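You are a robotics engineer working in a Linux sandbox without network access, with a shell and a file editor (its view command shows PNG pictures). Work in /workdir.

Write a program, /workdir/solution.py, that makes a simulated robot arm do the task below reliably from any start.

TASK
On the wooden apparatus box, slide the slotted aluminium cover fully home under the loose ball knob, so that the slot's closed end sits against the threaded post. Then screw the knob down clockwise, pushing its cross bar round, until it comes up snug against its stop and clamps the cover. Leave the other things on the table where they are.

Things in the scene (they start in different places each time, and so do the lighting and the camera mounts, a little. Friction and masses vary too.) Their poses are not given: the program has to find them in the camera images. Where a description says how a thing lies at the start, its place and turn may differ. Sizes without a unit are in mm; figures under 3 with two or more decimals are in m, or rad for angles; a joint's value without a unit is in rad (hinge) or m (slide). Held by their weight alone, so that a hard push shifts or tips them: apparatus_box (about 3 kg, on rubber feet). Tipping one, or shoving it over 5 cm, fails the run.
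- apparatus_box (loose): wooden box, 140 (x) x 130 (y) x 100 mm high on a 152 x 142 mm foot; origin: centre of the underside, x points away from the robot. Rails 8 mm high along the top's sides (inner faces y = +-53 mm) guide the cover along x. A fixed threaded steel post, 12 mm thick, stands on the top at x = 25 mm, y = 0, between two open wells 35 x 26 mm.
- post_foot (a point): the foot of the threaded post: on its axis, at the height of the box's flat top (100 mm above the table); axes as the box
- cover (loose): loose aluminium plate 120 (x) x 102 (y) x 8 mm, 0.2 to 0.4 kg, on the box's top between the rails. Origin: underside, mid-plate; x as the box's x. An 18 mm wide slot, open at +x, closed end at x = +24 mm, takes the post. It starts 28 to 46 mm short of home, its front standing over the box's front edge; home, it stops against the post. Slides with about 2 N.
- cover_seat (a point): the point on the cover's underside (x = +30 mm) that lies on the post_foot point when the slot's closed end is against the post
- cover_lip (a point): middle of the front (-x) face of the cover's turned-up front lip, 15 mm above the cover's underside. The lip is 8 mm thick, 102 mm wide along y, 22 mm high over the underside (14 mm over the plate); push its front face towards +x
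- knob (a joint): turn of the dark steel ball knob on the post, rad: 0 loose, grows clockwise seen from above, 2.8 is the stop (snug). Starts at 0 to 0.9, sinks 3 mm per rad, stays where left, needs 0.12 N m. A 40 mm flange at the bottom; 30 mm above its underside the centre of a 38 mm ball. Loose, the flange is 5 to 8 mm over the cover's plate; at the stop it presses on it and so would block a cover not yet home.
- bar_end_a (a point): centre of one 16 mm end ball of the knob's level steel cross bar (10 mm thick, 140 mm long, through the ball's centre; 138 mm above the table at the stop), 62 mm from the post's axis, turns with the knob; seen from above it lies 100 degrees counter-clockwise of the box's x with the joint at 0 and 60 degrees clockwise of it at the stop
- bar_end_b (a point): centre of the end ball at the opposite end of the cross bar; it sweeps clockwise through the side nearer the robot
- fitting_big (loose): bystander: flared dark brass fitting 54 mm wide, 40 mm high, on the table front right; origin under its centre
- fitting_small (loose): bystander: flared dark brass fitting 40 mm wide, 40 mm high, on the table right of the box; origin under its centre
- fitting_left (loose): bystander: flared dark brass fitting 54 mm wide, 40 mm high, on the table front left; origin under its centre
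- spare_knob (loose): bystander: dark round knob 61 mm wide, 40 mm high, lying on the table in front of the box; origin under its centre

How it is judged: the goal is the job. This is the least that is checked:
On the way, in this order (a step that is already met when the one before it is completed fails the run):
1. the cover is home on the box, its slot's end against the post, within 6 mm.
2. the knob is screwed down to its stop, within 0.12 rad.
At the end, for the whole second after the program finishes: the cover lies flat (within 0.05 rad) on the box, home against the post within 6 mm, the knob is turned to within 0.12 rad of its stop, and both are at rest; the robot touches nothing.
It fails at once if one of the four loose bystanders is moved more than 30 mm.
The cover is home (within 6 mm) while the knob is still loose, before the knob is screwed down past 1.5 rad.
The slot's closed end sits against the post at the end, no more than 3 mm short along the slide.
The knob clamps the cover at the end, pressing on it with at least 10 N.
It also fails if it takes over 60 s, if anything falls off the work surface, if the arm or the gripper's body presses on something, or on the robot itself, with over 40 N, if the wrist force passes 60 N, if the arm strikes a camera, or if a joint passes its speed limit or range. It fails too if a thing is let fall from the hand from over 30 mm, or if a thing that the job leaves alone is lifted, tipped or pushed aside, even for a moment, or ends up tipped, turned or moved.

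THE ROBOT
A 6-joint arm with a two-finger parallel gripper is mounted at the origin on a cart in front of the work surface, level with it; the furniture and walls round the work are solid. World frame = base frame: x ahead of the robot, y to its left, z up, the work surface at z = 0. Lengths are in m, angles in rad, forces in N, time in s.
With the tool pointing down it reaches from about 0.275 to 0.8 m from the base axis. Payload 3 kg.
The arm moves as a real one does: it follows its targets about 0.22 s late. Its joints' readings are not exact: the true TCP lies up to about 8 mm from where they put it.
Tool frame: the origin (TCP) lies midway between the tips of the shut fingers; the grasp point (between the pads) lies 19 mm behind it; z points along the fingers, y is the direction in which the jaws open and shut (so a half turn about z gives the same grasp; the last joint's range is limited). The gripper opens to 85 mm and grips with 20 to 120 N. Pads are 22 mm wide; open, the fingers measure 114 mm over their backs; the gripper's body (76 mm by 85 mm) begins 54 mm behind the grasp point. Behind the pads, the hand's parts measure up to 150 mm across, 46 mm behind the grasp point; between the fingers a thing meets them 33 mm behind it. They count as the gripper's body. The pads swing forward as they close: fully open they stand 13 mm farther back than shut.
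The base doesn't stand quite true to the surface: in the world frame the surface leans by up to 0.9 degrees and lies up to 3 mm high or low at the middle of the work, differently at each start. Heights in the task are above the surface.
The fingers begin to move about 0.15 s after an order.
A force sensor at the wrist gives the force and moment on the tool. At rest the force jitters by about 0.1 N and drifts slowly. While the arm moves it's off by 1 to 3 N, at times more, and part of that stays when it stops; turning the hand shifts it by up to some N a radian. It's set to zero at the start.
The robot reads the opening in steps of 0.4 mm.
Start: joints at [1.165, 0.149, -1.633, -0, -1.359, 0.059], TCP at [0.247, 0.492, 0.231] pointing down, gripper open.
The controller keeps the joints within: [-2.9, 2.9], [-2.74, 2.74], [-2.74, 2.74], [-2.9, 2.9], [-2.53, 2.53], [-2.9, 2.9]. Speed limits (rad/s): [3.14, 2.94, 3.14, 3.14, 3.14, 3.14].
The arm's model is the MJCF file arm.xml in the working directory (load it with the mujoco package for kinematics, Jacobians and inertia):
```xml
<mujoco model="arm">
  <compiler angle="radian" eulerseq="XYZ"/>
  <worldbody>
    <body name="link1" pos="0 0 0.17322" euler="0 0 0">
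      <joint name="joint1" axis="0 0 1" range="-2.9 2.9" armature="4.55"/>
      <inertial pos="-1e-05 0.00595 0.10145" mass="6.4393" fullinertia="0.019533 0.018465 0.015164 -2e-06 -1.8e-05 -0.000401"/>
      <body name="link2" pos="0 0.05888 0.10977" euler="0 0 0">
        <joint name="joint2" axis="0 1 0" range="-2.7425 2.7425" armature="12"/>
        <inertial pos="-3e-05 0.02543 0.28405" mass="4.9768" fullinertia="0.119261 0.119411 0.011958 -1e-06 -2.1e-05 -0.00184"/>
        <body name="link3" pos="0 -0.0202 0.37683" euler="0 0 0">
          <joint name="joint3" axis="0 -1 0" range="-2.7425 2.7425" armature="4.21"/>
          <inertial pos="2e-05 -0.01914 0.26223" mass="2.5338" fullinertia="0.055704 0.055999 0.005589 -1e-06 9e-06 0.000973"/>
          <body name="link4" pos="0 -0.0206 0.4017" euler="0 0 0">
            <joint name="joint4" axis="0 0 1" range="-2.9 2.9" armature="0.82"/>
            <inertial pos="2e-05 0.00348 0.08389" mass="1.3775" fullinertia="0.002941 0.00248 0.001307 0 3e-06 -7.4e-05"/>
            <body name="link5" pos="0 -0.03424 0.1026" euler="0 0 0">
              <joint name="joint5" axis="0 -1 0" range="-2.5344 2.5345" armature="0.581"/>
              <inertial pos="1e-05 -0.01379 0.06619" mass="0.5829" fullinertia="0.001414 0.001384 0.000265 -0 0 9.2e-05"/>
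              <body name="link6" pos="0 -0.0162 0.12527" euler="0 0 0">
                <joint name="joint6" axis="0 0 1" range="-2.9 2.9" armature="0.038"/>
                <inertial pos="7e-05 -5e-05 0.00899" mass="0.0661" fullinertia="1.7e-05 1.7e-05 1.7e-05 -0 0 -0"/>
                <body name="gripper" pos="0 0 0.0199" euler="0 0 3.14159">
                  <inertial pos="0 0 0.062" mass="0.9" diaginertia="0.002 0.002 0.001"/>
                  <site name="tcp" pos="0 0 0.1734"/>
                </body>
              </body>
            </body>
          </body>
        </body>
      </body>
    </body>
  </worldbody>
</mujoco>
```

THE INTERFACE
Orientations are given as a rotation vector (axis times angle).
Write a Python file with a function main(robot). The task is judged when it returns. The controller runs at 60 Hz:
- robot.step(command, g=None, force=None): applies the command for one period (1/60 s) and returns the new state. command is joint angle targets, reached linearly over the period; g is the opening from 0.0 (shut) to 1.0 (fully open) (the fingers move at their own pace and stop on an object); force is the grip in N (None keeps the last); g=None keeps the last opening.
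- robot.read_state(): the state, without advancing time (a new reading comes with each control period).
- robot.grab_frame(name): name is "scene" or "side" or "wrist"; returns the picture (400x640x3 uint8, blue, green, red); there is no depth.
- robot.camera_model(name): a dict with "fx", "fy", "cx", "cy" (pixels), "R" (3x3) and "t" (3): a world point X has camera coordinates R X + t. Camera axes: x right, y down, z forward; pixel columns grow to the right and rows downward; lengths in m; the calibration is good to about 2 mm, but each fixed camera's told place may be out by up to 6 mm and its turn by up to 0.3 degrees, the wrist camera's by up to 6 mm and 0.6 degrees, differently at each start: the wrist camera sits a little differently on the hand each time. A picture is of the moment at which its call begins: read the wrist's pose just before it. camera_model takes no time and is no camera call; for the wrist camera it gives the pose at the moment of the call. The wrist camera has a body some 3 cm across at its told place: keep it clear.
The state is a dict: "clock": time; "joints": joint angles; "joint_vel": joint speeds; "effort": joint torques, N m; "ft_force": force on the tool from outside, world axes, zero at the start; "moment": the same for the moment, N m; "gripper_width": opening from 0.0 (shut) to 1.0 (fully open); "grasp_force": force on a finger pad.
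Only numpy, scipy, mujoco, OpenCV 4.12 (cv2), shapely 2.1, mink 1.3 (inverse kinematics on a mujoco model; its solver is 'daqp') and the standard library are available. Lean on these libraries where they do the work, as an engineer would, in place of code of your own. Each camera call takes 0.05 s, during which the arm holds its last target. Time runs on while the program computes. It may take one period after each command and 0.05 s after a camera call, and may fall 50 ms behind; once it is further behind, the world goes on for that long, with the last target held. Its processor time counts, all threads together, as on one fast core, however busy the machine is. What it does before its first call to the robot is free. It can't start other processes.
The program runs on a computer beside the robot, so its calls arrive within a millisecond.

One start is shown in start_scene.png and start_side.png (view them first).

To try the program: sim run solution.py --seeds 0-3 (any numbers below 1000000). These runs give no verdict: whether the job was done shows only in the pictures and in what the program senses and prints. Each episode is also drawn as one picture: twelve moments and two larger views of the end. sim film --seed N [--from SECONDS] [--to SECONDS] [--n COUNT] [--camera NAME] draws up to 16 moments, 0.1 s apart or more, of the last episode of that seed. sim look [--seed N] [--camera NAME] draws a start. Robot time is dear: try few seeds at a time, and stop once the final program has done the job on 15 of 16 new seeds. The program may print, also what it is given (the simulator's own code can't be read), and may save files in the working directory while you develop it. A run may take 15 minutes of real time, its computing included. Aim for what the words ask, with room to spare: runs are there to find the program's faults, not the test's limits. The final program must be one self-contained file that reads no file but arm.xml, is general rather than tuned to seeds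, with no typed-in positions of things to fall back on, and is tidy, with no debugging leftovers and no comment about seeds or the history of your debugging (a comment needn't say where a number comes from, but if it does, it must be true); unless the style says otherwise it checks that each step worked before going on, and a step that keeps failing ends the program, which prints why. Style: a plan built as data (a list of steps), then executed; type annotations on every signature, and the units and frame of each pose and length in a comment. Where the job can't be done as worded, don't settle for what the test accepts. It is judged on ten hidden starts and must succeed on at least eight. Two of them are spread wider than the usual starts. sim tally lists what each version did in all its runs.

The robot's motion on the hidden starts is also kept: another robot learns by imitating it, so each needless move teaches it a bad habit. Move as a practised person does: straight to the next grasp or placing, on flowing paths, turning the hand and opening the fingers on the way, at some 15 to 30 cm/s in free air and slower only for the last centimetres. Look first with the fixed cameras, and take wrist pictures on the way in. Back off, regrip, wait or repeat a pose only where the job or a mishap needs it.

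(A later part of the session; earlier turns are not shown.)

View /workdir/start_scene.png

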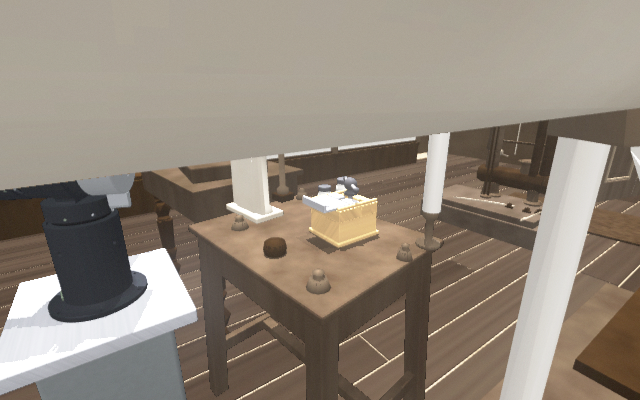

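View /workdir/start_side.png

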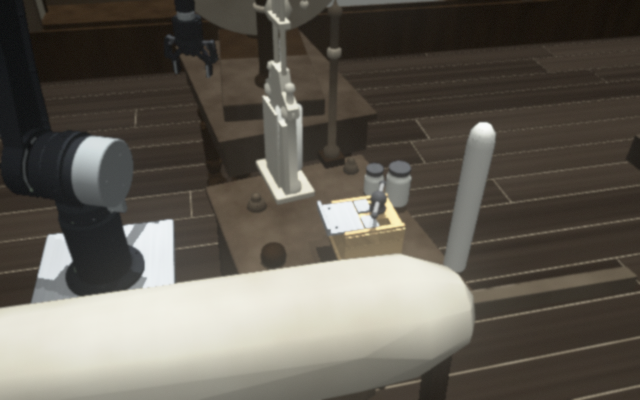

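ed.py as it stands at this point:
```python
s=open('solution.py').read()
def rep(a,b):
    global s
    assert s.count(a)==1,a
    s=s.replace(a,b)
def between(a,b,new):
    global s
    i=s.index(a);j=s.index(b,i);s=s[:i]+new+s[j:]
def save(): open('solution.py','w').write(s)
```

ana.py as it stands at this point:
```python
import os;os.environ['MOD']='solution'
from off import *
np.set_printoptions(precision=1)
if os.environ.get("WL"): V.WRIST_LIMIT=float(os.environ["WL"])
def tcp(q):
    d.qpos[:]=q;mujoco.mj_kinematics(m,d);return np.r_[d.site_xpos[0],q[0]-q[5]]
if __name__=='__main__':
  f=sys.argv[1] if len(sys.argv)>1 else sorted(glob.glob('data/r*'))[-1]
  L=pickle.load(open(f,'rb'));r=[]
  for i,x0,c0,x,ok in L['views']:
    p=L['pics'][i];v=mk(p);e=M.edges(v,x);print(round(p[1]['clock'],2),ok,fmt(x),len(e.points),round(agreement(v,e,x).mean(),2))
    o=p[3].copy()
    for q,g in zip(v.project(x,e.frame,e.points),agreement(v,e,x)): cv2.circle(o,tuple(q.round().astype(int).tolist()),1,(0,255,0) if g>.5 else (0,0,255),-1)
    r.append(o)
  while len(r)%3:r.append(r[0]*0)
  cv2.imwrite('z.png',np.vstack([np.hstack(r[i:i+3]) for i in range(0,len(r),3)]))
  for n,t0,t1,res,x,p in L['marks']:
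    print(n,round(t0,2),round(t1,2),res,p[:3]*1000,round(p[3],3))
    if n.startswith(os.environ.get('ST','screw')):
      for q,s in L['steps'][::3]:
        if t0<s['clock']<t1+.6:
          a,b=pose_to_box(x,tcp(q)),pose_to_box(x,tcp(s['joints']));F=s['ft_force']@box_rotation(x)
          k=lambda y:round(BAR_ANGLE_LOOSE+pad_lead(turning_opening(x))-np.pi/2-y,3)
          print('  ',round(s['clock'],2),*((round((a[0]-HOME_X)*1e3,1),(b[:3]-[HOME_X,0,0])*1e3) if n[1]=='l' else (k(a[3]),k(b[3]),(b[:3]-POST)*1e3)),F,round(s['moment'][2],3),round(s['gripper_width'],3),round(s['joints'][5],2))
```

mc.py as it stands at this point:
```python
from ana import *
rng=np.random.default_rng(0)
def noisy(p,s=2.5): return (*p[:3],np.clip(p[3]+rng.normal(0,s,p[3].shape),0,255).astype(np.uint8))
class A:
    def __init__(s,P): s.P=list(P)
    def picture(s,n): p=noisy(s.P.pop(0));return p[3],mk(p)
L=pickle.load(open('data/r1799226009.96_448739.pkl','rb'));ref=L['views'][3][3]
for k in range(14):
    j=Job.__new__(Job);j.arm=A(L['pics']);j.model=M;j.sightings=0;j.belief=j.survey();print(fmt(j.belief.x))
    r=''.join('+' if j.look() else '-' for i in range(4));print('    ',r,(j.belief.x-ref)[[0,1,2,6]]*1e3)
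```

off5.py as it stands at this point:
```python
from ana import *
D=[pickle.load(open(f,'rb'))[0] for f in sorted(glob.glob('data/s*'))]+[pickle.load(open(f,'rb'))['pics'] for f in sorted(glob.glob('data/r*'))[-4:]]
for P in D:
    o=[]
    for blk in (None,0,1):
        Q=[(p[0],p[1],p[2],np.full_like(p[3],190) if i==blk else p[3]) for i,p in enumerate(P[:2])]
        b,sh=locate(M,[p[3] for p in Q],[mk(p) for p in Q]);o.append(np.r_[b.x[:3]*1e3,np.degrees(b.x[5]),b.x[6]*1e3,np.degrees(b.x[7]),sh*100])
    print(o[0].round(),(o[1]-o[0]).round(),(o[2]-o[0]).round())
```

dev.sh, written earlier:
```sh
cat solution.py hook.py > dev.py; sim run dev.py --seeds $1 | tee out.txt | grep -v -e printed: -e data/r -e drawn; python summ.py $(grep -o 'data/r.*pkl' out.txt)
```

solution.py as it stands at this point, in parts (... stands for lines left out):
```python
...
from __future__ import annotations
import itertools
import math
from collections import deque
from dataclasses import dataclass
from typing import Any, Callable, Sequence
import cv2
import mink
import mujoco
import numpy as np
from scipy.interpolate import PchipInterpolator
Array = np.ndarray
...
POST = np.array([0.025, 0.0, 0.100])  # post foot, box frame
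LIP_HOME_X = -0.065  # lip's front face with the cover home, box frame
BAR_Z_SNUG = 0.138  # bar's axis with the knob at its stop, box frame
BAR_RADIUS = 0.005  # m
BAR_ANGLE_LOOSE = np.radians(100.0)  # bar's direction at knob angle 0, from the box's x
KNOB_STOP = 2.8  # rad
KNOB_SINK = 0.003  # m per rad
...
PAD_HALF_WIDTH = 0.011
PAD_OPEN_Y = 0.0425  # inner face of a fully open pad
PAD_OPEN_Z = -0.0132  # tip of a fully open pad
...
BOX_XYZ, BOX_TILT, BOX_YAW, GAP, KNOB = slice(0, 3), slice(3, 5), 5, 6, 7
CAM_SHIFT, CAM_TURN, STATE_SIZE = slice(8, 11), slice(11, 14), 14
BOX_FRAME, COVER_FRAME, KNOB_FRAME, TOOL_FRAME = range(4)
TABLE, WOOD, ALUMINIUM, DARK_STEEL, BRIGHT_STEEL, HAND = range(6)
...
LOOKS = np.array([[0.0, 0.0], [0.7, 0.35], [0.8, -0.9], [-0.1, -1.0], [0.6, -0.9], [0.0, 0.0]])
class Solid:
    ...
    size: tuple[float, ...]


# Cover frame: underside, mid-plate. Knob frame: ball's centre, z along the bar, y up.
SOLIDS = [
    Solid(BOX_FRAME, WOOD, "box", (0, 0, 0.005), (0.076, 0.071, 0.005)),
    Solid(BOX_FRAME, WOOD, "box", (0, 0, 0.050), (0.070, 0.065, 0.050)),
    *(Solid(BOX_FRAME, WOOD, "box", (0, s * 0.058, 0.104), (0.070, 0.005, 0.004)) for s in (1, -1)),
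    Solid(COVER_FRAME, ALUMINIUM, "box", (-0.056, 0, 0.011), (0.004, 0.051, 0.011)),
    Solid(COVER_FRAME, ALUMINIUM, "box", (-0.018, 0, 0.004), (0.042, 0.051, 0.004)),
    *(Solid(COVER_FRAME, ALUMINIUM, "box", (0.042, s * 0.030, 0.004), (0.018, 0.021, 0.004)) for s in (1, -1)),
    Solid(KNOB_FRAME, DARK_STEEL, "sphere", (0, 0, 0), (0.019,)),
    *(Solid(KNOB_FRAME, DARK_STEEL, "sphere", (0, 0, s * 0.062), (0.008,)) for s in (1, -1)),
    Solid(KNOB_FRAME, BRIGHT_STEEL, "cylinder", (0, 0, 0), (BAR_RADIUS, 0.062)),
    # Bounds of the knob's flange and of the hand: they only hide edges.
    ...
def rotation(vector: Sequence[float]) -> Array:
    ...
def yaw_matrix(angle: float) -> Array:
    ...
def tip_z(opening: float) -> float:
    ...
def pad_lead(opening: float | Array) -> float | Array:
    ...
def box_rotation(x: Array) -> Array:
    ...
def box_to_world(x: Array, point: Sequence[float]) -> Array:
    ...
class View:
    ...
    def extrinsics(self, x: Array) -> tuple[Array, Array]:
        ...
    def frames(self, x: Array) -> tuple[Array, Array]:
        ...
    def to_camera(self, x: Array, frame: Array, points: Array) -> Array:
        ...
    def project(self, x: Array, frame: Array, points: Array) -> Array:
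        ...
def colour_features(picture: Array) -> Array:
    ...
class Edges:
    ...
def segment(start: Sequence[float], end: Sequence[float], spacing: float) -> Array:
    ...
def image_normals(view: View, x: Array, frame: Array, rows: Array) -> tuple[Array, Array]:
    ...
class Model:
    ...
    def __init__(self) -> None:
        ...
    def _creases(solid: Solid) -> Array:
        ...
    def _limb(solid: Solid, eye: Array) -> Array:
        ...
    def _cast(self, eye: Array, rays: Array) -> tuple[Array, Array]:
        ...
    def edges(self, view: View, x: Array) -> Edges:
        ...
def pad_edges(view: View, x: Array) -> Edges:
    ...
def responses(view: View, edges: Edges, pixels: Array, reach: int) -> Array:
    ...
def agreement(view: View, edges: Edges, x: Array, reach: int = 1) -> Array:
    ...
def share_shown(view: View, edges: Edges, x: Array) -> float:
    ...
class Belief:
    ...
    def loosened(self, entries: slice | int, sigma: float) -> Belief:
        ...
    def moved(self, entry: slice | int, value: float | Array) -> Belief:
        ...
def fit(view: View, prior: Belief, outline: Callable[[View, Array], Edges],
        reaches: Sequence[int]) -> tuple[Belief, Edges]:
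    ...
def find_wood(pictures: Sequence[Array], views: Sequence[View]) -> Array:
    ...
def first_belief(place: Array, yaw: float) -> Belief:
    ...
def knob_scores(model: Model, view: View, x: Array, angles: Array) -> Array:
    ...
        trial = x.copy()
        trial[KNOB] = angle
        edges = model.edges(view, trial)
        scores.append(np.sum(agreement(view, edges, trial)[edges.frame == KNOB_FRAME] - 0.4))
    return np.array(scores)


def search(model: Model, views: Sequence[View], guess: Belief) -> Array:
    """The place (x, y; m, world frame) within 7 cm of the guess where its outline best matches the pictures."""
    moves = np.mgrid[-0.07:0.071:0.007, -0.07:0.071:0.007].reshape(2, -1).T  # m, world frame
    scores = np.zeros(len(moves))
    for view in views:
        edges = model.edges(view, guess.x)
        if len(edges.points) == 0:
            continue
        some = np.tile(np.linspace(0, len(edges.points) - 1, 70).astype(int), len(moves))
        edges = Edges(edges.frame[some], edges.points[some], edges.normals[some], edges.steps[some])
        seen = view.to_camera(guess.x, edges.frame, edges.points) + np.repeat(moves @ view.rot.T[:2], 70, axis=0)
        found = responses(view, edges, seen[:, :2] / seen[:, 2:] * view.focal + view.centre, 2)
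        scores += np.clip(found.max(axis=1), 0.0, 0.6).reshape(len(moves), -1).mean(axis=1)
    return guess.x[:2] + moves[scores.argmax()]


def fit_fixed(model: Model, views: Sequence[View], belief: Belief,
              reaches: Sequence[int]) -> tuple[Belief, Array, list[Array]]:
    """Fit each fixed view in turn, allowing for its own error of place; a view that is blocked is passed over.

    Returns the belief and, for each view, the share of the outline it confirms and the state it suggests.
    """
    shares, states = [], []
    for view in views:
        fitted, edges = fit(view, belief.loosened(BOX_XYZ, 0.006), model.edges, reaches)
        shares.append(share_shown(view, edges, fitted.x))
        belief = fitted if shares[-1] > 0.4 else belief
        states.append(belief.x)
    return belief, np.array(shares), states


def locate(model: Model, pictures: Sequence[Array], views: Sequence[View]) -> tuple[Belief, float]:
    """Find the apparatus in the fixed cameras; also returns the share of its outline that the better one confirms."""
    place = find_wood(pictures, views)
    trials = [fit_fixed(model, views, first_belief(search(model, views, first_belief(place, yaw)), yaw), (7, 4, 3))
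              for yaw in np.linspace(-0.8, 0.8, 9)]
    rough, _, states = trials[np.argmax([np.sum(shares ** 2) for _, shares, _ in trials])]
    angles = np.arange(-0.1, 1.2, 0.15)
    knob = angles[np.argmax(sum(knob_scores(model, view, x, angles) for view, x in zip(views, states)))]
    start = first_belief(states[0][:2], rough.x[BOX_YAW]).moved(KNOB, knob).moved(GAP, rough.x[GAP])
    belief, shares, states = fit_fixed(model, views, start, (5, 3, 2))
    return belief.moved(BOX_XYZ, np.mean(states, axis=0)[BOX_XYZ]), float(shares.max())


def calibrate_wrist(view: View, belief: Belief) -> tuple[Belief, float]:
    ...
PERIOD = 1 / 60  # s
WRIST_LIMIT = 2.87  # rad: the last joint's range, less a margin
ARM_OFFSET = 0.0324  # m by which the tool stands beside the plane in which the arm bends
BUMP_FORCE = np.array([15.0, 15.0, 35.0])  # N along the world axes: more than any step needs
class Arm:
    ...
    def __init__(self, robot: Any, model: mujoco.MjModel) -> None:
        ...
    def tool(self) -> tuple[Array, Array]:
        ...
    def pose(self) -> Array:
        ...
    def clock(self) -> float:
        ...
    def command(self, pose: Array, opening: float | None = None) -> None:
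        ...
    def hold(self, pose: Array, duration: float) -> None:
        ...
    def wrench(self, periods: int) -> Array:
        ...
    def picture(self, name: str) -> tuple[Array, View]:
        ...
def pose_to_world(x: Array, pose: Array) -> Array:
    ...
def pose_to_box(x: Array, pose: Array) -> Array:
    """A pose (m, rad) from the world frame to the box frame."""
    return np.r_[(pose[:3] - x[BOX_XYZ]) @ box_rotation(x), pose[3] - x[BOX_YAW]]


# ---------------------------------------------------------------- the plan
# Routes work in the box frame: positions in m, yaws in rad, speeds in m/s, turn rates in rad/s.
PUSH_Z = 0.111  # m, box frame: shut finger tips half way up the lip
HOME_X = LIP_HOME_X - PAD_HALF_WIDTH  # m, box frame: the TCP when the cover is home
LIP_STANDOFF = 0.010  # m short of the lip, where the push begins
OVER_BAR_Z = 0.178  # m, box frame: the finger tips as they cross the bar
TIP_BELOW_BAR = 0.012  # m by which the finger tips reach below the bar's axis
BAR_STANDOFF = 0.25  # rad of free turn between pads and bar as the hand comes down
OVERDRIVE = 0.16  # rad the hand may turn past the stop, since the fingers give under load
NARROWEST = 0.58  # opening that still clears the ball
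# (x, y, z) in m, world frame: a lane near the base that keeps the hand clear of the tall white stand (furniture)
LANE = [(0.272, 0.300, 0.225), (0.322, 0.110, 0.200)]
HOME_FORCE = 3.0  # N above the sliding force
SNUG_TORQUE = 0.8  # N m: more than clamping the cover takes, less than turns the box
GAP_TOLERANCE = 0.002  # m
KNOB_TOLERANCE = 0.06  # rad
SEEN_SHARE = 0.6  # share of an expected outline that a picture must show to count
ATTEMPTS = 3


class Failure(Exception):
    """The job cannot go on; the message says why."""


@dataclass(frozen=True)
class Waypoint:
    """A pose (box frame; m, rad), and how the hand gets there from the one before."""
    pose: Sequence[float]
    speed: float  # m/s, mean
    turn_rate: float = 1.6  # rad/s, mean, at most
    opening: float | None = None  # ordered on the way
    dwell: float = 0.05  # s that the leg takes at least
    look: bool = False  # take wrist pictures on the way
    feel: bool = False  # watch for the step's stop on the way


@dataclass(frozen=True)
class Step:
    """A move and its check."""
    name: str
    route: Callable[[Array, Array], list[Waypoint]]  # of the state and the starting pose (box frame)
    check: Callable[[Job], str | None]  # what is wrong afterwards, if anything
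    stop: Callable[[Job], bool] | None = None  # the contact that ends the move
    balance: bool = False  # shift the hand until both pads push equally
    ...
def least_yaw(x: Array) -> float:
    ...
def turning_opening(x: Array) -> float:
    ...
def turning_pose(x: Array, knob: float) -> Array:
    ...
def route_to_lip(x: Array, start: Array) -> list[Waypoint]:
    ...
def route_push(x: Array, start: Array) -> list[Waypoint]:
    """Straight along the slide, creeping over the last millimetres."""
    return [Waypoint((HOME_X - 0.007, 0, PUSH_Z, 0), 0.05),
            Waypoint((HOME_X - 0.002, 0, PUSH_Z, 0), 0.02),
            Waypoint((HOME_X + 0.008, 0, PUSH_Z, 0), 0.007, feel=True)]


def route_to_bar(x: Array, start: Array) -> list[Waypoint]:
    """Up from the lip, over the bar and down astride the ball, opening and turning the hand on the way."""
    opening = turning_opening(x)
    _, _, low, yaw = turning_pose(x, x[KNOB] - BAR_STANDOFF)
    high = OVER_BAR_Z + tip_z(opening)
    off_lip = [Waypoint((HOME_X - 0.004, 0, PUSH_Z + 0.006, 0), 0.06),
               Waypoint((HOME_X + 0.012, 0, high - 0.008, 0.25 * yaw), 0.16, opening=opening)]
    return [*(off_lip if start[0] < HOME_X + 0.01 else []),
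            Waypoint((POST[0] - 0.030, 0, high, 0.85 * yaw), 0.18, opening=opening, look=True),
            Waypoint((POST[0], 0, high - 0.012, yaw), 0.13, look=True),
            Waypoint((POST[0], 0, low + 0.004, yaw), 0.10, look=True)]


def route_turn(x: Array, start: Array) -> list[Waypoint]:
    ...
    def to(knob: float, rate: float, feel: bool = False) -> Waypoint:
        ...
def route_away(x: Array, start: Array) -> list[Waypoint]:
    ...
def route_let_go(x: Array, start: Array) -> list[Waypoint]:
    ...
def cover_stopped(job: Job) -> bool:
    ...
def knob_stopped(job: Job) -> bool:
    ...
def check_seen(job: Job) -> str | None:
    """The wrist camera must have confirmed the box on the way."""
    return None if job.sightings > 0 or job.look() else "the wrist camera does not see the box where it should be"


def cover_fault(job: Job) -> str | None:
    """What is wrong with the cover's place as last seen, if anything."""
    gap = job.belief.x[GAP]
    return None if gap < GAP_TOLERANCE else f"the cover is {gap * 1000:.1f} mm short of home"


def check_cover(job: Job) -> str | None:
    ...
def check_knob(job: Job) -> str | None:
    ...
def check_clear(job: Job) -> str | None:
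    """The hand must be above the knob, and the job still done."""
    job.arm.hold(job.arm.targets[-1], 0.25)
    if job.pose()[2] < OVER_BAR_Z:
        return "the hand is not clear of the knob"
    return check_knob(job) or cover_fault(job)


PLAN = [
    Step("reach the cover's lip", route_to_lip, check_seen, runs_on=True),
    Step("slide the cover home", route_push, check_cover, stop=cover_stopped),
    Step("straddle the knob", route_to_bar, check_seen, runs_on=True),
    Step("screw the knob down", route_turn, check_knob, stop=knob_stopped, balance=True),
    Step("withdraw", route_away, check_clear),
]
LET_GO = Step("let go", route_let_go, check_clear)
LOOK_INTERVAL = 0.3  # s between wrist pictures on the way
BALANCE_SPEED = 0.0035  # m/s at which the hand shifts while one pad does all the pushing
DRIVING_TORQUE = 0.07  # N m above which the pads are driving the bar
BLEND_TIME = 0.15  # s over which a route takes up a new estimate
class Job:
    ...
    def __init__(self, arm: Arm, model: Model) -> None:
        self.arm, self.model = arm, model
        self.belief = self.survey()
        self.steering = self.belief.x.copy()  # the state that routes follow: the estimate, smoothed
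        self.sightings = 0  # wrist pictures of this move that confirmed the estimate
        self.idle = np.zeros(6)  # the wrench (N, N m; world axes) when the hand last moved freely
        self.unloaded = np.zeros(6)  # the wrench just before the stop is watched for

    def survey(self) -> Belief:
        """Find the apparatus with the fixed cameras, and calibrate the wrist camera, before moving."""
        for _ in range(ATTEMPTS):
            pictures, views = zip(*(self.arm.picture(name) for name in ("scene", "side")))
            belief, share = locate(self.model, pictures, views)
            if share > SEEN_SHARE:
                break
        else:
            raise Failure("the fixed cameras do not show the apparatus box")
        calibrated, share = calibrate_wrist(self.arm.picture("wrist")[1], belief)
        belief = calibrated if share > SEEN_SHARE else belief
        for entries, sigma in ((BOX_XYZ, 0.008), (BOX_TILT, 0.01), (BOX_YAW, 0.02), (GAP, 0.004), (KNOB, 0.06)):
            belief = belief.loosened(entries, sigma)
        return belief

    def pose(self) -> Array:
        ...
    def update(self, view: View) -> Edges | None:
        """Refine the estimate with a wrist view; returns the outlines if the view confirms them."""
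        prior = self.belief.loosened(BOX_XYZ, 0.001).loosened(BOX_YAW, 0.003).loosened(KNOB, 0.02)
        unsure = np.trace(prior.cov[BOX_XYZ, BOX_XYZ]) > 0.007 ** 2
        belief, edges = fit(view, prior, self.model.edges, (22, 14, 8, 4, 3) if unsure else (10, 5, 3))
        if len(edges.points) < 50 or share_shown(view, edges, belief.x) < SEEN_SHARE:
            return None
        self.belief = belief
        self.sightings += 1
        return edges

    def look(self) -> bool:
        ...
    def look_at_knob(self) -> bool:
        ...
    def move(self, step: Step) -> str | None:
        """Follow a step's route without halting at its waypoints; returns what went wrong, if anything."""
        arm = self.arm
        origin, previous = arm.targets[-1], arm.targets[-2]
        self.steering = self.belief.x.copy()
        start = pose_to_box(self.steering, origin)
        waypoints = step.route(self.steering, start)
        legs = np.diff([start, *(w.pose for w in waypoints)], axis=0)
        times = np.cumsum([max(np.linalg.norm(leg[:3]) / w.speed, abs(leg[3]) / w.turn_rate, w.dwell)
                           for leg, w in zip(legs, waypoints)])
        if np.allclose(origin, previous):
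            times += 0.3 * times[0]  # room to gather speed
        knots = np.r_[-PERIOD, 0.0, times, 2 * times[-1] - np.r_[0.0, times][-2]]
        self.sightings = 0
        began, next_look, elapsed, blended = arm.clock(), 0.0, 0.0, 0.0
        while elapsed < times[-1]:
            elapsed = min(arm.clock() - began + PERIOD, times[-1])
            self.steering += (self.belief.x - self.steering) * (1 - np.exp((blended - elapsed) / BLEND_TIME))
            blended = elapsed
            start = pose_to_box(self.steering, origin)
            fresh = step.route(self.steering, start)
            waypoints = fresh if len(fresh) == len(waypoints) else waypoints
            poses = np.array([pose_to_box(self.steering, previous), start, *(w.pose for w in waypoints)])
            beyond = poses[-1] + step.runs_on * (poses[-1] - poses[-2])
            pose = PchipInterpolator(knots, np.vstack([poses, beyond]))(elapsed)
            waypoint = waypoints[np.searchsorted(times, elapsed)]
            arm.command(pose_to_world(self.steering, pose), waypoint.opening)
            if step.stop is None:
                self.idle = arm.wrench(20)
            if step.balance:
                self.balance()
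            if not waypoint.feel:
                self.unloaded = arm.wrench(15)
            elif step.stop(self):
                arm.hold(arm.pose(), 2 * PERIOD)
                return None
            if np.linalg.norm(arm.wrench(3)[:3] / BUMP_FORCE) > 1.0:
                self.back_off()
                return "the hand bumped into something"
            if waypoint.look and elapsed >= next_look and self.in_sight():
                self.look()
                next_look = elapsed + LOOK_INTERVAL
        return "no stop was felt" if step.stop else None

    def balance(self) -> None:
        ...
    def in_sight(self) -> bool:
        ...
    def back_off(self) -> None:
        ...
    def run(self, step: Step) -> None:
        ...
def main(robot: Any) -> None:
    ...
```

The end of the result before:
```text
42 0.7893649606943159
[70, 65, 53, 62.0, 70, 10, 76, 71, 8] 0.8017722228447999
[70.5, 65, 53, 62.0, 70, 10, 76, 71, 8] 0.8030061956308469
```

```bash
cd /workdir; python - <<'E'
from ed import *
rep('(0, s * 0.058, 0.104), (0.070, 0.005, 0.004)','(0, s * 0.0575, 0.104), (0.070, 0.0045, 0.004)')
between('def search(','def fit_fixed','''def search(model: Model, views: Sequence[View], guess: Belief, moves: Array, reach: int, count: int) -> list[Belief]:
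    """The guess shifted by each of the count moves (m, world frame) that best match the pictures within reach pixels."""
    scores, samples = np.zeros(len(moves)), 60
    for view in views:
        edges = model.edges(view, guess.x)
        if len(edges.points) == 0:
            continue
        some = np.tile(np.linspace(0, len(edges.points) - 1, samples).astype(int), len(moves))
        seen = view.to_camera(guess.x, edges.frame, edges.points)[some] + np.repeat(moves @ view.rot.T, samples, axis=0)
        edges = Edges(edges.frame[some], edges.points[some], edges.normals[some], edges.steps[some])
        found = responses(view, edges, seen[:, :2] / seen[:, 2:] * view.focal + view.centre, reach)
        scores += np.clip(found.max(axis=1), 0.0, 0.6).reshape(len(moves), -1).mean(axis=1)
    return [guess.moved(BOX_XYZ, guess.x[BOX_XYZ] + move) for move in moves[np.argsort(-scores)[:count]]]


def track(model: Model, view: View, prior: Belief) -> tuple[Belief, Edges, float]:
    """Fit a wrist view; returns the belief, the outlines and the share of them shown.

    Parallel edges can trap a fit, so unless the prior is sharp and the fit good, places around it are tried too.
    """
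    fits = [fit(view, prior, model.edges, (10, 5, 3))]
    vague = np.trace(prior.cov[BOX_XYZ, BOX_XYZ]) > 0.007 ** 2
    if vague or share_shown(view, fits[0][1], fits[0][0].x) < 0.85:
        moves = np.mgrid[-3:4, -3:4, -3:4].reshape(3, -1).T * 0.006
        starts = search(model, [view], prior.loosened(BOX_XYZ, 0.008).loosened(GAP, 0.003), moves, 3, 3)
        fits += [fit(view, start, model.edges, (7, 4, 3)) for start in starts]
    shares = np.array([share_shown(view, edges, belief.x) for belief, edges in fits])
    best = 0 if shares[0] > shares.max() - 0.02 else shares.argmax()
    return *fits[best], float(shares[best])


''')
rep('''    trials = [fit_fixed(model, views, first_belief(search(model, views, first_belief(place, yaw)), yaw), (7, 4, 3))
''','''    moves = np.mgrid[-10:11, -10:11, 0:1].reshape(3, -1).T * 0.007  # m, world frame
    trials = [fit_fixed(model, views, search(model, views, first_belief(place, yaw), moves, 2, 1)[0], (7, 4, 3))
''')
rep("        moves = np.mgrid[-3:4, -3:4, -3:4].reshape(3, -1).T * 0.006\n","        moves = np.mgrid[-3:4, -3:4, -3:4].reshape(3, -1).T * 0.006  # m, world frame\n")
between('        unsure = np.trace','            return None\n        self.belief = belief','''        belief, edges, share = track(self.model, view, prior)
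        if len(edges.points) < 50 or share < WRIST_SHARE:
''')
rep('ATTEMPTS = 3','WRIST_SHARE = 0.75  # the same for the whole apparatus in a wrist picture\nATTEMPTS = 3')
# push: slower creep, unload at once, guard on growth only
rep('''            Waypoint((HOME_X - 0.002, 0, PUSH_Z, 0), 0.02),
            Waypoint((HOME_X + 0.008, 0, PUSH_Z, 0), 0.007, feel=True)]''','''            Waypoint((HOME_X - 0.003, 0, PUSH_Z, 0), 0.02),
            Waypoint((HOME_X - 0.001, 0, PUSH_Z, 0), 0.008, feel=True),
            Waypoint((HOME_X + 0.008, 0, PUSH_Z, 0), 0.005, feel=True)]''')
rep('''    balance: bool = False ''','''    relief: Sequence[float] = (0, 0, 0, 0)  # at that contact the target is drawn back by this (box frame; m, rad)
    balance: bool = False ''')
rep("stop=cover_stopped)","stop=cover_stopped, relief=(-0.005, 0, 0, 0))")
rep("arm.hold(arm.pose(), 2 * PERIOD)","arm.hold(pose_to_world(self.belief.x, self.pose() + step.relief), 2 * PERIOD)")
rep('Waypoint((HOME_X - 0.004, 0, PUSH_Z + 0.006, 0), 0.06)','Waypoint((HOME_X - 0.006, 0, PUSH_Z + 0.006, 0), 0.05)')
rep('''            if np.linalg.norm(arm.wrench(3)[:3] / BUMP_FORCE) > 1.0:''','''            load = float(np.linalg.norm(arm.wrench(3)[:3] / BUMP_FORCE))
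            least_load = min(least_load, load)
            if load > max(1.0, least_load + 0.4):  # a load left from the last contact is no bump''')
rep("        self.sightings = 0\n        began","        self.sightings, least_load = 0, np.inf\n        began")
rep("HOME_FORCE = 3.0","HOME_FORCE = 2.5")
save()
E
cat > mc2.py <<'E'
from ana import *
rng=np.random.default_rng(1)
def noisy(p,s=2): return (*p[:3],np.clip(p[3]+rng.normal(0,s,p[3].shape),0,255).astype(np.uint8))
class A:
    def __init__(s,P): s.P=list(P)
    def picture(s,n): p=noisy(s.P.pop(0));o=p[3],mk(p);s.t=time.process_time();return o
T=[]
for f in sorted(glob.glob('data/r*'))[1:]:
  L=pickle.load(open(f,'rb'));n=sum(L['pics'][v[0]][1]['clock']<L['marks'][0][2] for v in L['views']);ref=L['views'][n-1][3]
  j=Job.__new__(Job);j.arm=A(L['pics']);j.model=M;j.sightings=0;b0=j.survey();out=[]
  for k in range(25):
    j.belief=b0.moved(BOX_XYZ,b0.x[:3]+rng.normal(0,.005,3)).moved(GAP,b0.x[GAP]+rng.normal(0,.002)).moved(BOX_YAW,b0.x[5]+rng.normal(0,.015));j.arm=A(L['pics'][3:]);r=[];e1=None
    for i in range(n):
        r.append(j.look());T.append(time.process_time()-j.arm.t)
        if i==0:e1=np.linalg.norm((j.belief.x-ref)[:3])*1e3
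    out.append((np.linalg.norm((j.belief.x-ref)[:3])*1e3,e1,n-sum(r)))
  print(f[5:],n,'worst final, worst first, rejected',np.max(out,0))
print(np.percentile(T,[50,90,100])*1e3)
E
python mc.py | grep -v xyz; python mc2.py; python off5.py
```

```text
     ++++ [-0.1 -0.2  0.5 -0.3]
     ++++ [ 0.  -0.1  0.6 -0.2]
     ++++ [ 0.1 -0.1  0.6 -0.2]
     ++++ [ 0.  -0.1  0.6 -0.2]
     ++++ [ 0.  -0.1  0.6 -0.2]
     ++++ [ 0.1 -0.2  0.6 -0.1]
     ++++ [ 0.  -0.1  0.7 -0.3]
     ++++ [ 0.1 -0.1  0.6 -0.2]
     ++++ [-0.1 -0.1  0.6 -0.3]
     ++++ [-0.1 -0.2  0.6 -0.3]
     ++++ [ 0.1 -0.1  0.6 -0.2]
     ++++ [-0.1 -0.   0.6 -0.2]
     ++++ [ 0.1 -0.1  0.6 -0.2]
     ++++ [ 0.2 -0.1  0.5 -0.1]
r1799225555.51_431636.pkl 3 worst final, worst first, rejected [0.9 2.4 0. ]
r1799225621.10_449096.pkl 3 worst final, worst first, rejected [0.6 2.2 0. ]
r1799225621.33_435254.pkl 3 worst final, worst first, rejected [5.  6.4 0. ]
r1799225622.84_445235.pkl 4 worst final, worst first, rejected [1.  3.3 0. ]
r1799225623.56_440925.pkl 3 worst final, worst first, rejected [0.5 2.8 0. ]
r1799225757.29_431636.pkl 3 worst final, worst first, rejected [1.  1.4 0. ]
r1799225775.17_440703.pkl 3 worst final, worst first, rejected [1.2 4.6 0. ]
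r1799226009.96_448739.pkl 4 worst final, worst first, rejected [0.8 2.4 0. ]
r1799226028.59_447668.pkl 4 worst final, worst first, rejected [2.2 2.7 0. ]
[ 7.9 36.3 48.8]
[671. -79.  -4.  20.  41.  29.  98.] [ -4. -10.   3.  -0.  -1.   1. -11.] [ 1.  2.  1. -0. -1. -1. -0.]
[568. -87.   1.  19.  36.  47.  90.] [ -1.  -8.   0.  -0.  -1.   0. -10.] [ 2.  3.  1. -0.  0. -0.  0.]
[621. -74.   1. -20.  42.   2.  93.] [  3.   7.   1.  -0.   1.  -1. -10.] [-2. -0. -2. -0. -0. -0. -0.]
[530. -72.   3.   7.  29.  35.  94.] [ -3.  -2.  -2.  -0.  -0.  -0. -13.] [-0.  2.  0.  0.  0.  0.  0.]
[590.  -1.  -2. -29.  46.   2.  94.] [-5.  2.  1. -0. -0. -2. -6.] [ 4.  0. -1.  0.  0.  1.  0.]
[647. -50.  -1.  -1.  29.  34.  90.] [ -4.  -2.   2.   0.  -2.   0. -16.] [ 3.  0. -0.  0.  3.  0. -1.]
[ 553. -110.   -3.  -14.   44.   19.   92.] [-10. -15.   5.  -1.  -1.  -1. -14.] [ 3.  4.  2.  0. -1. -0. -0.]
[568.  12.   2.  21.  38.  40.  93.] [-1.  2. -3.  1. -0.  2. -3.] [ 3.  1.  1. -0.  0. -1.  0.]
[573. -64.  -2.  -4.  45.  24.  95.] [ -2.  -2.   3.  -0.  -0.   1. -16.] [-3. -2. -3.  0.  0.  0. -0.]
[632. -39.   5. -22.  42.   7.  93.] [ -3.   9.  -3.  -1.   0.  -2. -11.] [ 5.  1. -1.  0.  0.  0. -0.]
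[648. -13.  -2. -22.  33.  23.  92.] [-7. -2.  3. -1.  1. -3. -5.] [ 6.  1. -1.  1. -0.  1. -0.]
[609. -29.   6. -31.  31.  28.  94.] [  0.  -3.  -5.   0.   1.   0. -12.] [ 3.  0.  1. -0.  0. -0. -0.]
[590.  -1.  -2. -29.  46.   2.  94.] [-5.  2.  1. -0. -0. -2. -6.] [ 4.  0. -1.  0.  0.  1.  0.]
[535. -30.  -6.  28.  44.  51.  94.] [ -3. -12.   5.   0.  -1.   0. -12.] [ 1.  2.  2. -0.  0. -0.  0.]
[488. -86.  -1.  27.  33.  37.  91.] [ -4.   6.   2.  -0.  -1.   0. -17.] [ 3. -5. -5.  0.  1.  0.  0.]
```

```bash
cd /workdir; sed -e "s/sorted(glob.glob('data\/r\*'))\[1:\]/['data\/r1799225621.33_435254.pkl']/" -e 's/^    out.append/    print((j.belief.x-ref)[[0,1,2,6]]*1e3,np.degrees(j.belief.x-ref)[3:6],end=" | ");out.append/' mc2.py > mc3.py; python mc3.py; sh dev.sh 101,103 || true
```

```text
[ 0.3  0.2  0.5 -0. ] [-0.  -0.1  0.1] | [ 0.1 -0.1  0.3 -0.1] [ 0.  -0.1 -0.1] | [ 0.9 -0.1  0.3  0.7] [ 0.  -0.1 -0. ] | [ 0.2  0.   0.3 -0. ] [-0.  -0.1  0.1] | [1.  0.  0.4 0.8] [ 0.  -0.1  0.1] | [1.9 0.  0.3 2. ] [0.  0.1 0.1] | [ 0.1 -0.2  0.3 -0.1] [-0.  -0.1 -0. ] | [ 0.4 -0.1  0.4  0.2] [ 0.  -0.1 -0. ] | [ 0.1  0.2  0.5 -0.2] [-0.  -0.1  0.1] | [ 1.8 -0.   0.3  1.8] [0.  0.1 0.1] | [ 1.6 -0.2  0.2  1.7] [ 0.   0.1 -0. ] | [1.1 0.  0.4 0.8] [ 0.  -0.1  0. ] | [ 0.3 -0.   0.4  0.1] [ 0.  -0.1 -0. ] | [ 0.   0.   0.2 -0.1] [-0. -0.  0.] | [ 1.9 -0.   0.4  1.9] [0.  0.1 0. ] | [ 1.6 -0.2  0.1  1.8] [-0.   0.1  0. ] | [ 0.   0.   0.4 -0.3] [ 0.  -0.1  0. ] | [ 0.1 -0.   0.4 -0.2] [ 0.  -0.1 -0. ] | [ 0.1 -0.1  0.2 -0. ] [-0. -0. -0.] | [ 1.6 -0.1  0.3  1.6] [0. 0. 0.] | [1.7 0.1 0.5 1.4] [ 0.  -0.1  0.1] | [ 0.1  0.   0.3 -0.1] [-0.  -0.1  0. ] | [ 1.1 -0.2  0.3  1. ] [ 0. -0. -0.] | [-0.  -0.1  0.2 -0.2] [-0.  -0.1 -0. ] | [ 0.6 -0.   0.3  0.4] [-0. -0.  0.] | r1799225621.33_435254.pkl 3 worst final, worst first, rejected [1.9 2.9 0. ]
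[ 7.5 34.8 36.9]
seed 101: ran (11.89 s, 0.46 s of it while the program computed)
  peaks (forces smoothed over 0.04 s; joint_speed as a share of its limit): {'wrist_N': 7.89, 'joint_speed': 0.58}
    Done: cover 0.2 mm from home, knob at 2.79 rad
seed 103: ran (12.04 s, 0.47 s of it while the program computed)
  peaks (forces smoothed over 0.04 s; joint_speed as a share of its limit): {'wrist_N': 12.57, 'joint_speed': 0.59}
    Done: cover 0.1 mm from home, knob at 2.80 rad
2 run
r1799226254.15_448739.pkl views ++++++++++ T 10.5
  first xyz [534.6 -29.8  -6. ] tilt [ 0.2 -0.2] yaw 28.4 gap 44.2 knob 0.882 cam [ 1.3  2.3 -2. ] [-0. -0. -0.]
  last  xyz [539.5 -38.3   2.2] tilt [-0.7 -1.2] yaw 28.0 gap -0.2 knob 2.794 cam [ 0.9  2.4 -1.9] [-0.   0.1 -0.2]
  reach the  3.4s None Fxy 1.8 Fz -1.1..2.2 Mz 0.04 
  slide the  1.7s None Fxy 6.5 Fz -0.4..4.8 Mz 0.03 at 0.2mm
  straddle t 1.3s None Fxy 5.4 Fz -2.6..3.9 Mz 0.03 clear 6.0mm open 1.00
  screw the  2.4s None Fxy 7.7 Fz -2.6..4.3 Mz 1.25 q6 1.83 handknob 2.843 shift [-2.1 -1.9]
  withdraw   0.8s None Fxy 7.7 Fz -1.9..6.4 Mz 1.25 
r1799226254.17_447668.pkl views ++++++++++ T 10.6
  first xyz [488.5 -86.4  -0.7] tilt [ 0.3 -0.1] yaw 27.4 gap 33.2 knob 0.642 cam [ 3.4  2.  -0.1] [-0. -0. -0.]
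  last  xyz [499.4 -91.2   0.9] tilt [-0.2 -0.8] yaw 26.8 gap -0.1 knob 2.800 cam [3.  1.6 0.2] [-0.1  0.1  0. ]
  reach the  3.5s None Fxy 1.8 Fz -2.0..1.7 Mz 0.03 
  slide the  1.5s None Fxy 9.6 Fz -0.4..6.8 Mz 0.04 at 0.1mm
  straddle t 1.3s None Fxy 9.6 Fz -1.9..6.8 Mz 0.04 clear 6.2mm open 1.00
  screw the  2.5s None Fxy 4.0 Fz -2.4..12.5 Mz 1.25 q6 1.75 handknob 2.845 shift [-2.1  1.4]
  withdraw   0.8s None Fxy 1.4 Fz -1.5..12.7 Mz 1.25
```

```bash
cd /workdir; sed -i 's/(GAP, 0.004), (KNOB, 0.06)/(GAP, 0.003), (KNOB, 0.06)/; s/"""The guess shifted by each of the count moves (m, world frame) that best match the pictures within reach pixels."""/"""The guess shifted by each of the count moves (m, world frame) that match best, to within reach pixels."""/' solution.py; awk 'length>120' solution.py; sim run solution.py --seeds 200-207 | grep -v -e printed: -e drawn
```

```text
seed 200: ran (12.06 s, 0.38 s of it while the program computed)
  peaks (forces smoothed over 0.04 s; joint_speed as a share of its limit): {'wrist_N': 18.04, 'joint_speed': 0.6}
    Done: cover 0.1 mm from home, knob at 2.80 rad
seed 201: ran (11.52 s, 0.37 s of it while the program computed)
  peaks (forces smoothed over 0.04 s; joint_speed as a share of its limit): {'wrist_N': 10.44, 'joint_speed': 0.58}
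    Done: cover 0.1 mm from home, knob at 2.80 rad
seed 202: ran (12.0 s, 0.37 s of it while the program computed)
  peaks (forces smoothed over 0.04 s; joint_speed as a share of its limit): {'wrist_N': 13.1, 'joint_speed': 0.6}
    Done: cover 0.1 mm from home, knob at 2.80 rad
seed 203: ran (11.61 s, 0.44 s of it while the program computed)
  peaks (forces smoothed over 0.04 s; joint_speed as a share of its limit): {'wrist_N': 15.67, 'joint_speed': 0.59}
    Done: cover 0.1 mm from home, knob at 2.80 rad
seed 204: ran (11.74 s, 0.31 s of it while the program computed)
  peaks (forces smoothed over 0.04 s; joint_speed as a share of its limit): {'wrist_N': 10.72, 'joint_speed': 0.58}
    Done: cover 0.3 mm from home, knob at 2.80 rad
seed 205: ran (12.02 s, 0.37 s of it while the program computed)
  peaks (forces smoothed over 0.04 s; joint_speed as a share of its limit): {'wrist_N': 15.06, 'joint_speed': 0.59}
    Done: cover 0.3 mm from home, knob at 2.80 rad
seed 206: ran (12.65 s, 0.43 s of it while the program computed)
  peaks (forces smoothed over 0.04 s; joint_speed as a share of its limit): {'wrist_N': 13.46, 'joint_speed': 0.6}
    Done: cover 0.1 mm from home, knob at 2.80 rad
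seed 207: ran (12.03 s, 0.37 s of it while the program computed)
  peaks (forces smoothed over 0.04 s; joint_speed as a share of its limit): {'wrist_N': 12.41, 'joint_speed': 0.58}
    Done: cover 0.0 mm from home, knob at 2.79 rad
8 run
```

```bash
cd /workdir; sim run solution.py --seeds 208-215 | grep -v -e printed: -e drawn; sim tally solution.py | tail -8; python - <<'E'
import cv2,glob,numpy as np
r=[cv2.resize(cv2.imread(glob.glob(f'pics/film_*_{s}.png')[0])[675:],None,fx=.4,fy=.4,interpolation=cv2.INTER_AREA) for s in range(200,216)]
A=np.vstack([np.hstack(r[i:i+4]) for i in range(0,16,4)]);cv2.imwrite('z.png',(255*(A/255)**.7).astype(np.uint8))
E
cp pics/film_*_200.png z2.png
```

View /workdir/z.png

View /workdir/z2.png

```text
seed 208: ran (10.06 s, 0.38 s of it while the program computed)
  peaks (forces smoothed over 0.04 s; joint_speed as a share of its limit): {'wrist_N': 20.57, 'joint_speed': 0.23}
    slide the cover home: the wrist camera does not see the cover where it was pushed
    slide the cover home: the wrist camera does not see the cover where it was pushed
    slide the cover home: the wrist camera does not see the cover where it was pushed
    Stopped: could not slide the cover home: the wrist camera does not see the cover where it was pushed
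seed 209: ran (12.01 s, 0.36 s of it while the program computed)
  peaks (forces smoothed over 0.04 s; joint_speed as a share of its limit): {'wrist_N': 13.49, 'joint_speed': 0.6}
    Done: cover 0.0 mm from home, knob at 2.80 rad
seed 210: ran (11.43 s, 0.35 s of it while the program computed)
  peaks (forces smoothed over 0.04 s; joint_speed as a share of its limit): {'wrist_N': 19.74, 'joint_speed': 0.59}
    Done: cover 0.2 mm from home, knob at 2.79 rad
seed 211: ran (11.39 s, 0.36 s of it while the program computed)
  peaks (forces smoothed over 0.04 s; joint_speed as a share of its limit): {'wrist_N': 18.63, 'joint_speed': 0.58}
    Done: cover 0.1 mm from home, knob at 2.80 rad
seed 212: ran (12.59 s, 0.36 s of it while the program computed)
  peaks (forces smoothed over 0.04 s; joint_speed as a share of its limit): {'wrist_N': 11.45, 'joint_speed': 0.6}
    Done: cover 1.0 mm from home, knob at 2.79 rad
seed 213: ran (11.72 s, 0.37 s of it while the program computed)
  peaks (forces smoothed over 0.04 s; joint_speed as a share of its limit): {'wrist_N': 13.95, 'joint_speed': 0.6}
    Done: cover 0.3 mm from home, knob at 2.79 rad
seed 214: ran (12.49 s, 0.39 s of it while the program computed)
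  peaks (forces smoothed over 0.04 s; joint_speed as a share of its limit): {'wrist_N': 12.58, 'joint_speed': 0.59}
    Done: cover 0.1 mm from home, knob at 2.79 rad
seed 215: ran (11.85 s, 0.37 s of it while the program computed)
  peaks (forces smoothed over 0.04 s; joint_speed as a share of its limit): {'wrist_N': 12.19, 'joint_speed': 0.58}
    Done: cover 0.1 mm from home, knob at 2.80 rad
8 run
version 6, dev.py: 1 runs, on seeds 0; peak wrist force 18 N, highest fall 0 mm, largest shift of a thing to be left alone 0 mm
version 7, dev.py: 4 runs, on seeds 1-4; peak wrist force 15 N, highest fall 0 mm, largest shift of a thing to be left alone 0 mm
version 8, dev.py: 1 runs, on seeds 0; peak wrist force 20 N, highest fall 0 mm, largest shift of a thing to be left alone 0 mm
version 9, dev.py: 1 runs, on seeds 5; peak wrist force 15 N, highest fall 0 mm, largest shift of a thing to be left alone 0 mm
version 10, solution.py: 8 runs, on seeds 100-107; peak wrist force 24 N, highest fall 0 mm, largest shift of a thing to be left alone 0 mm
version 11, dev.py: 2 runs, on seeds 101,103; peak wrist force 20 N, highest fall 0 mm, largest shift of a thing to be left alone 0 mm
version 12, dev.py: 2 runs, on seeds 101,103; peak wrist force 13 N, highest fall 0 mm, largest shift of a thing to be left alone 0 mm
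version 13, solution.py as it stands: 16 runs, on seeds 200-215; peak wrist force 21 N, highest fall 0 mm, largest shift of a thing to be left alone 0 mm
```

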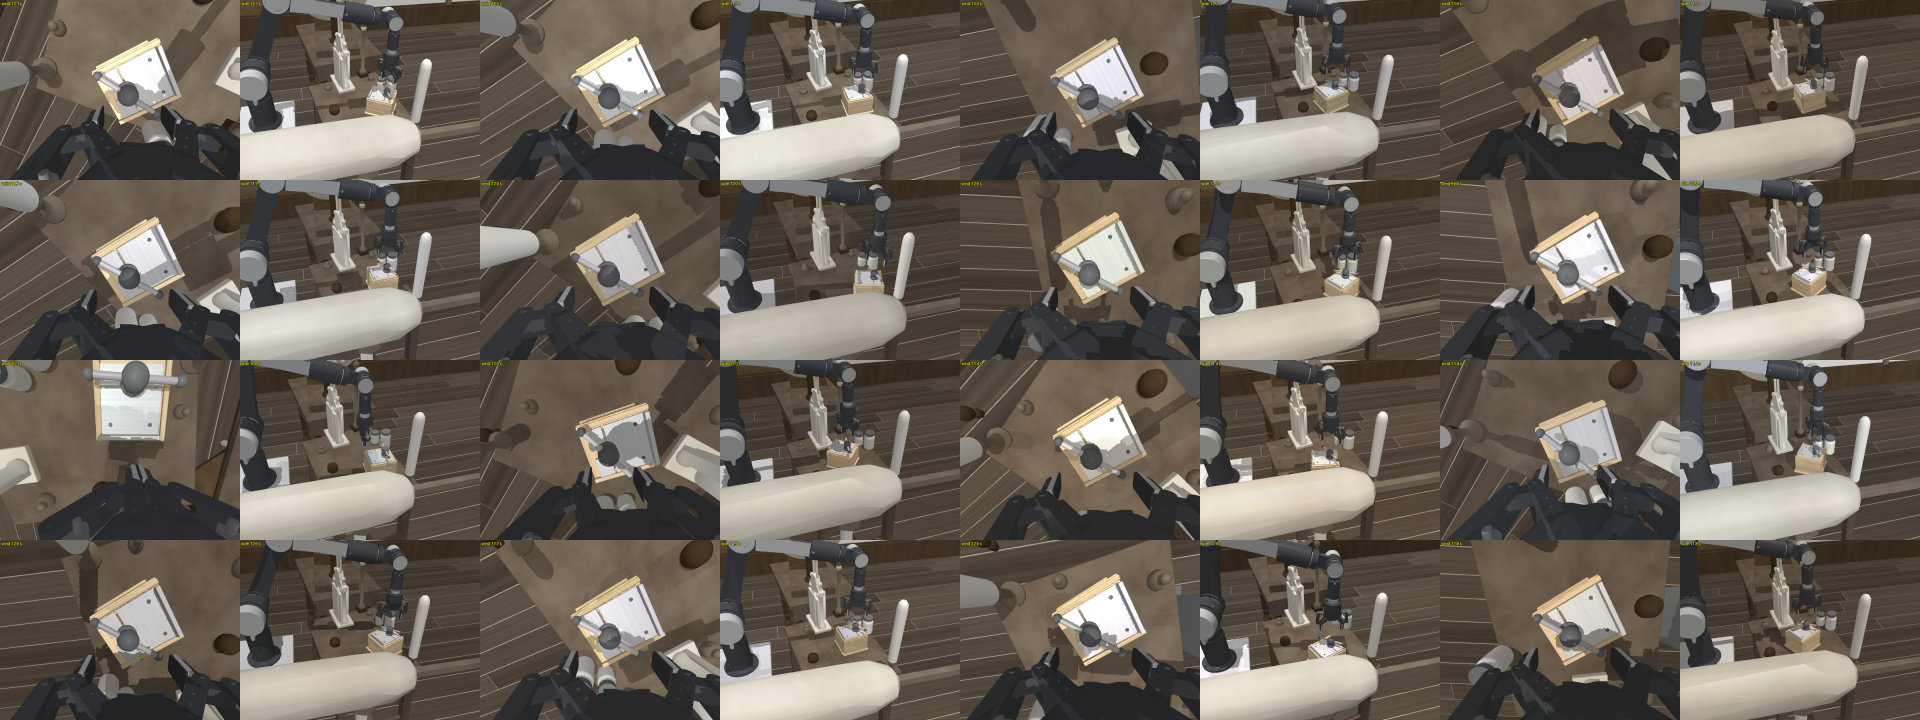

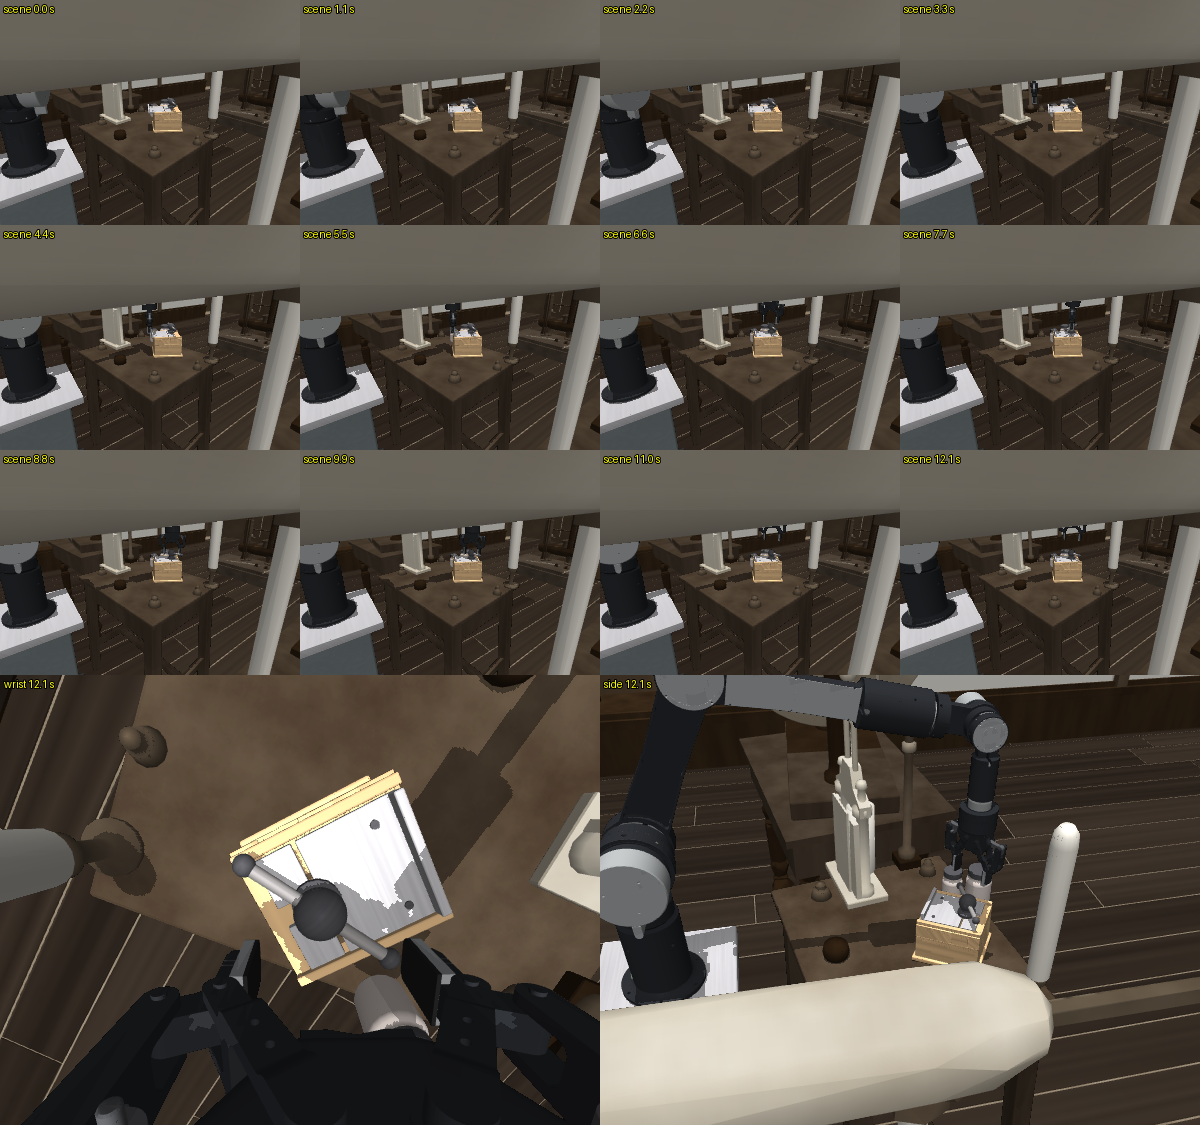

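```bash
cd /workdir; sim film --seed 208 --from 2.8 --to 7.3 --n 12 --camera wrist; cp $(ls -t pics/*.png | head -1) z.png
```

View /workdir/z.png

```text
picture: /workdir/pics/part_0_208.png
```

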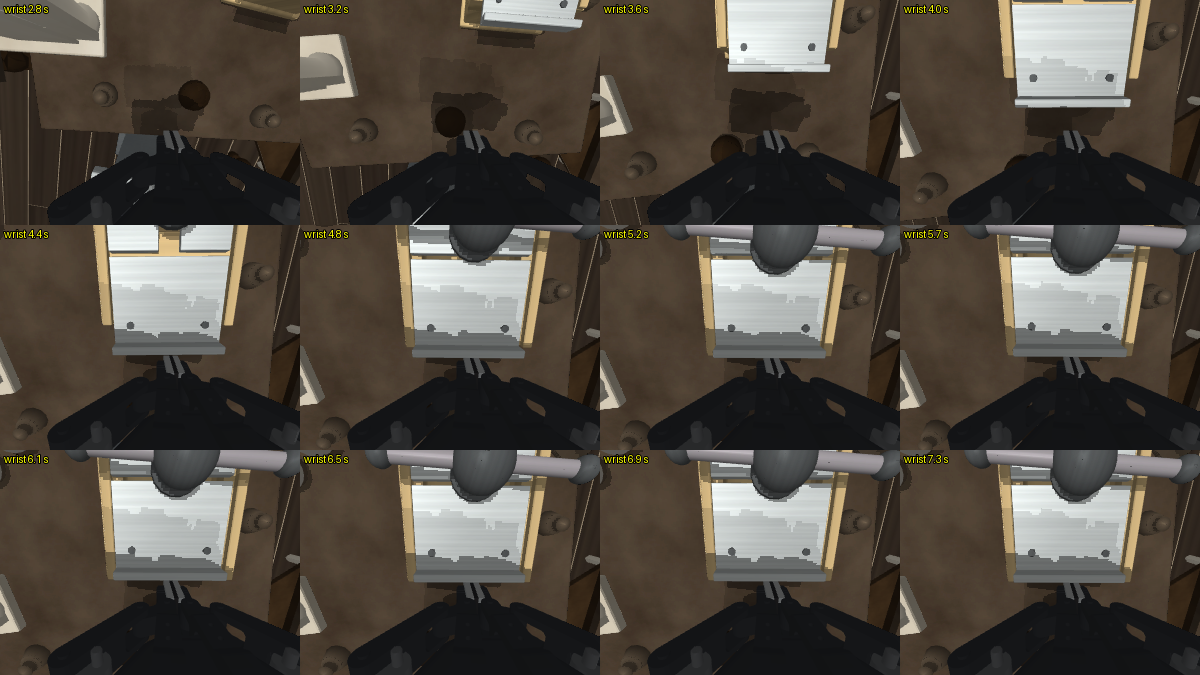

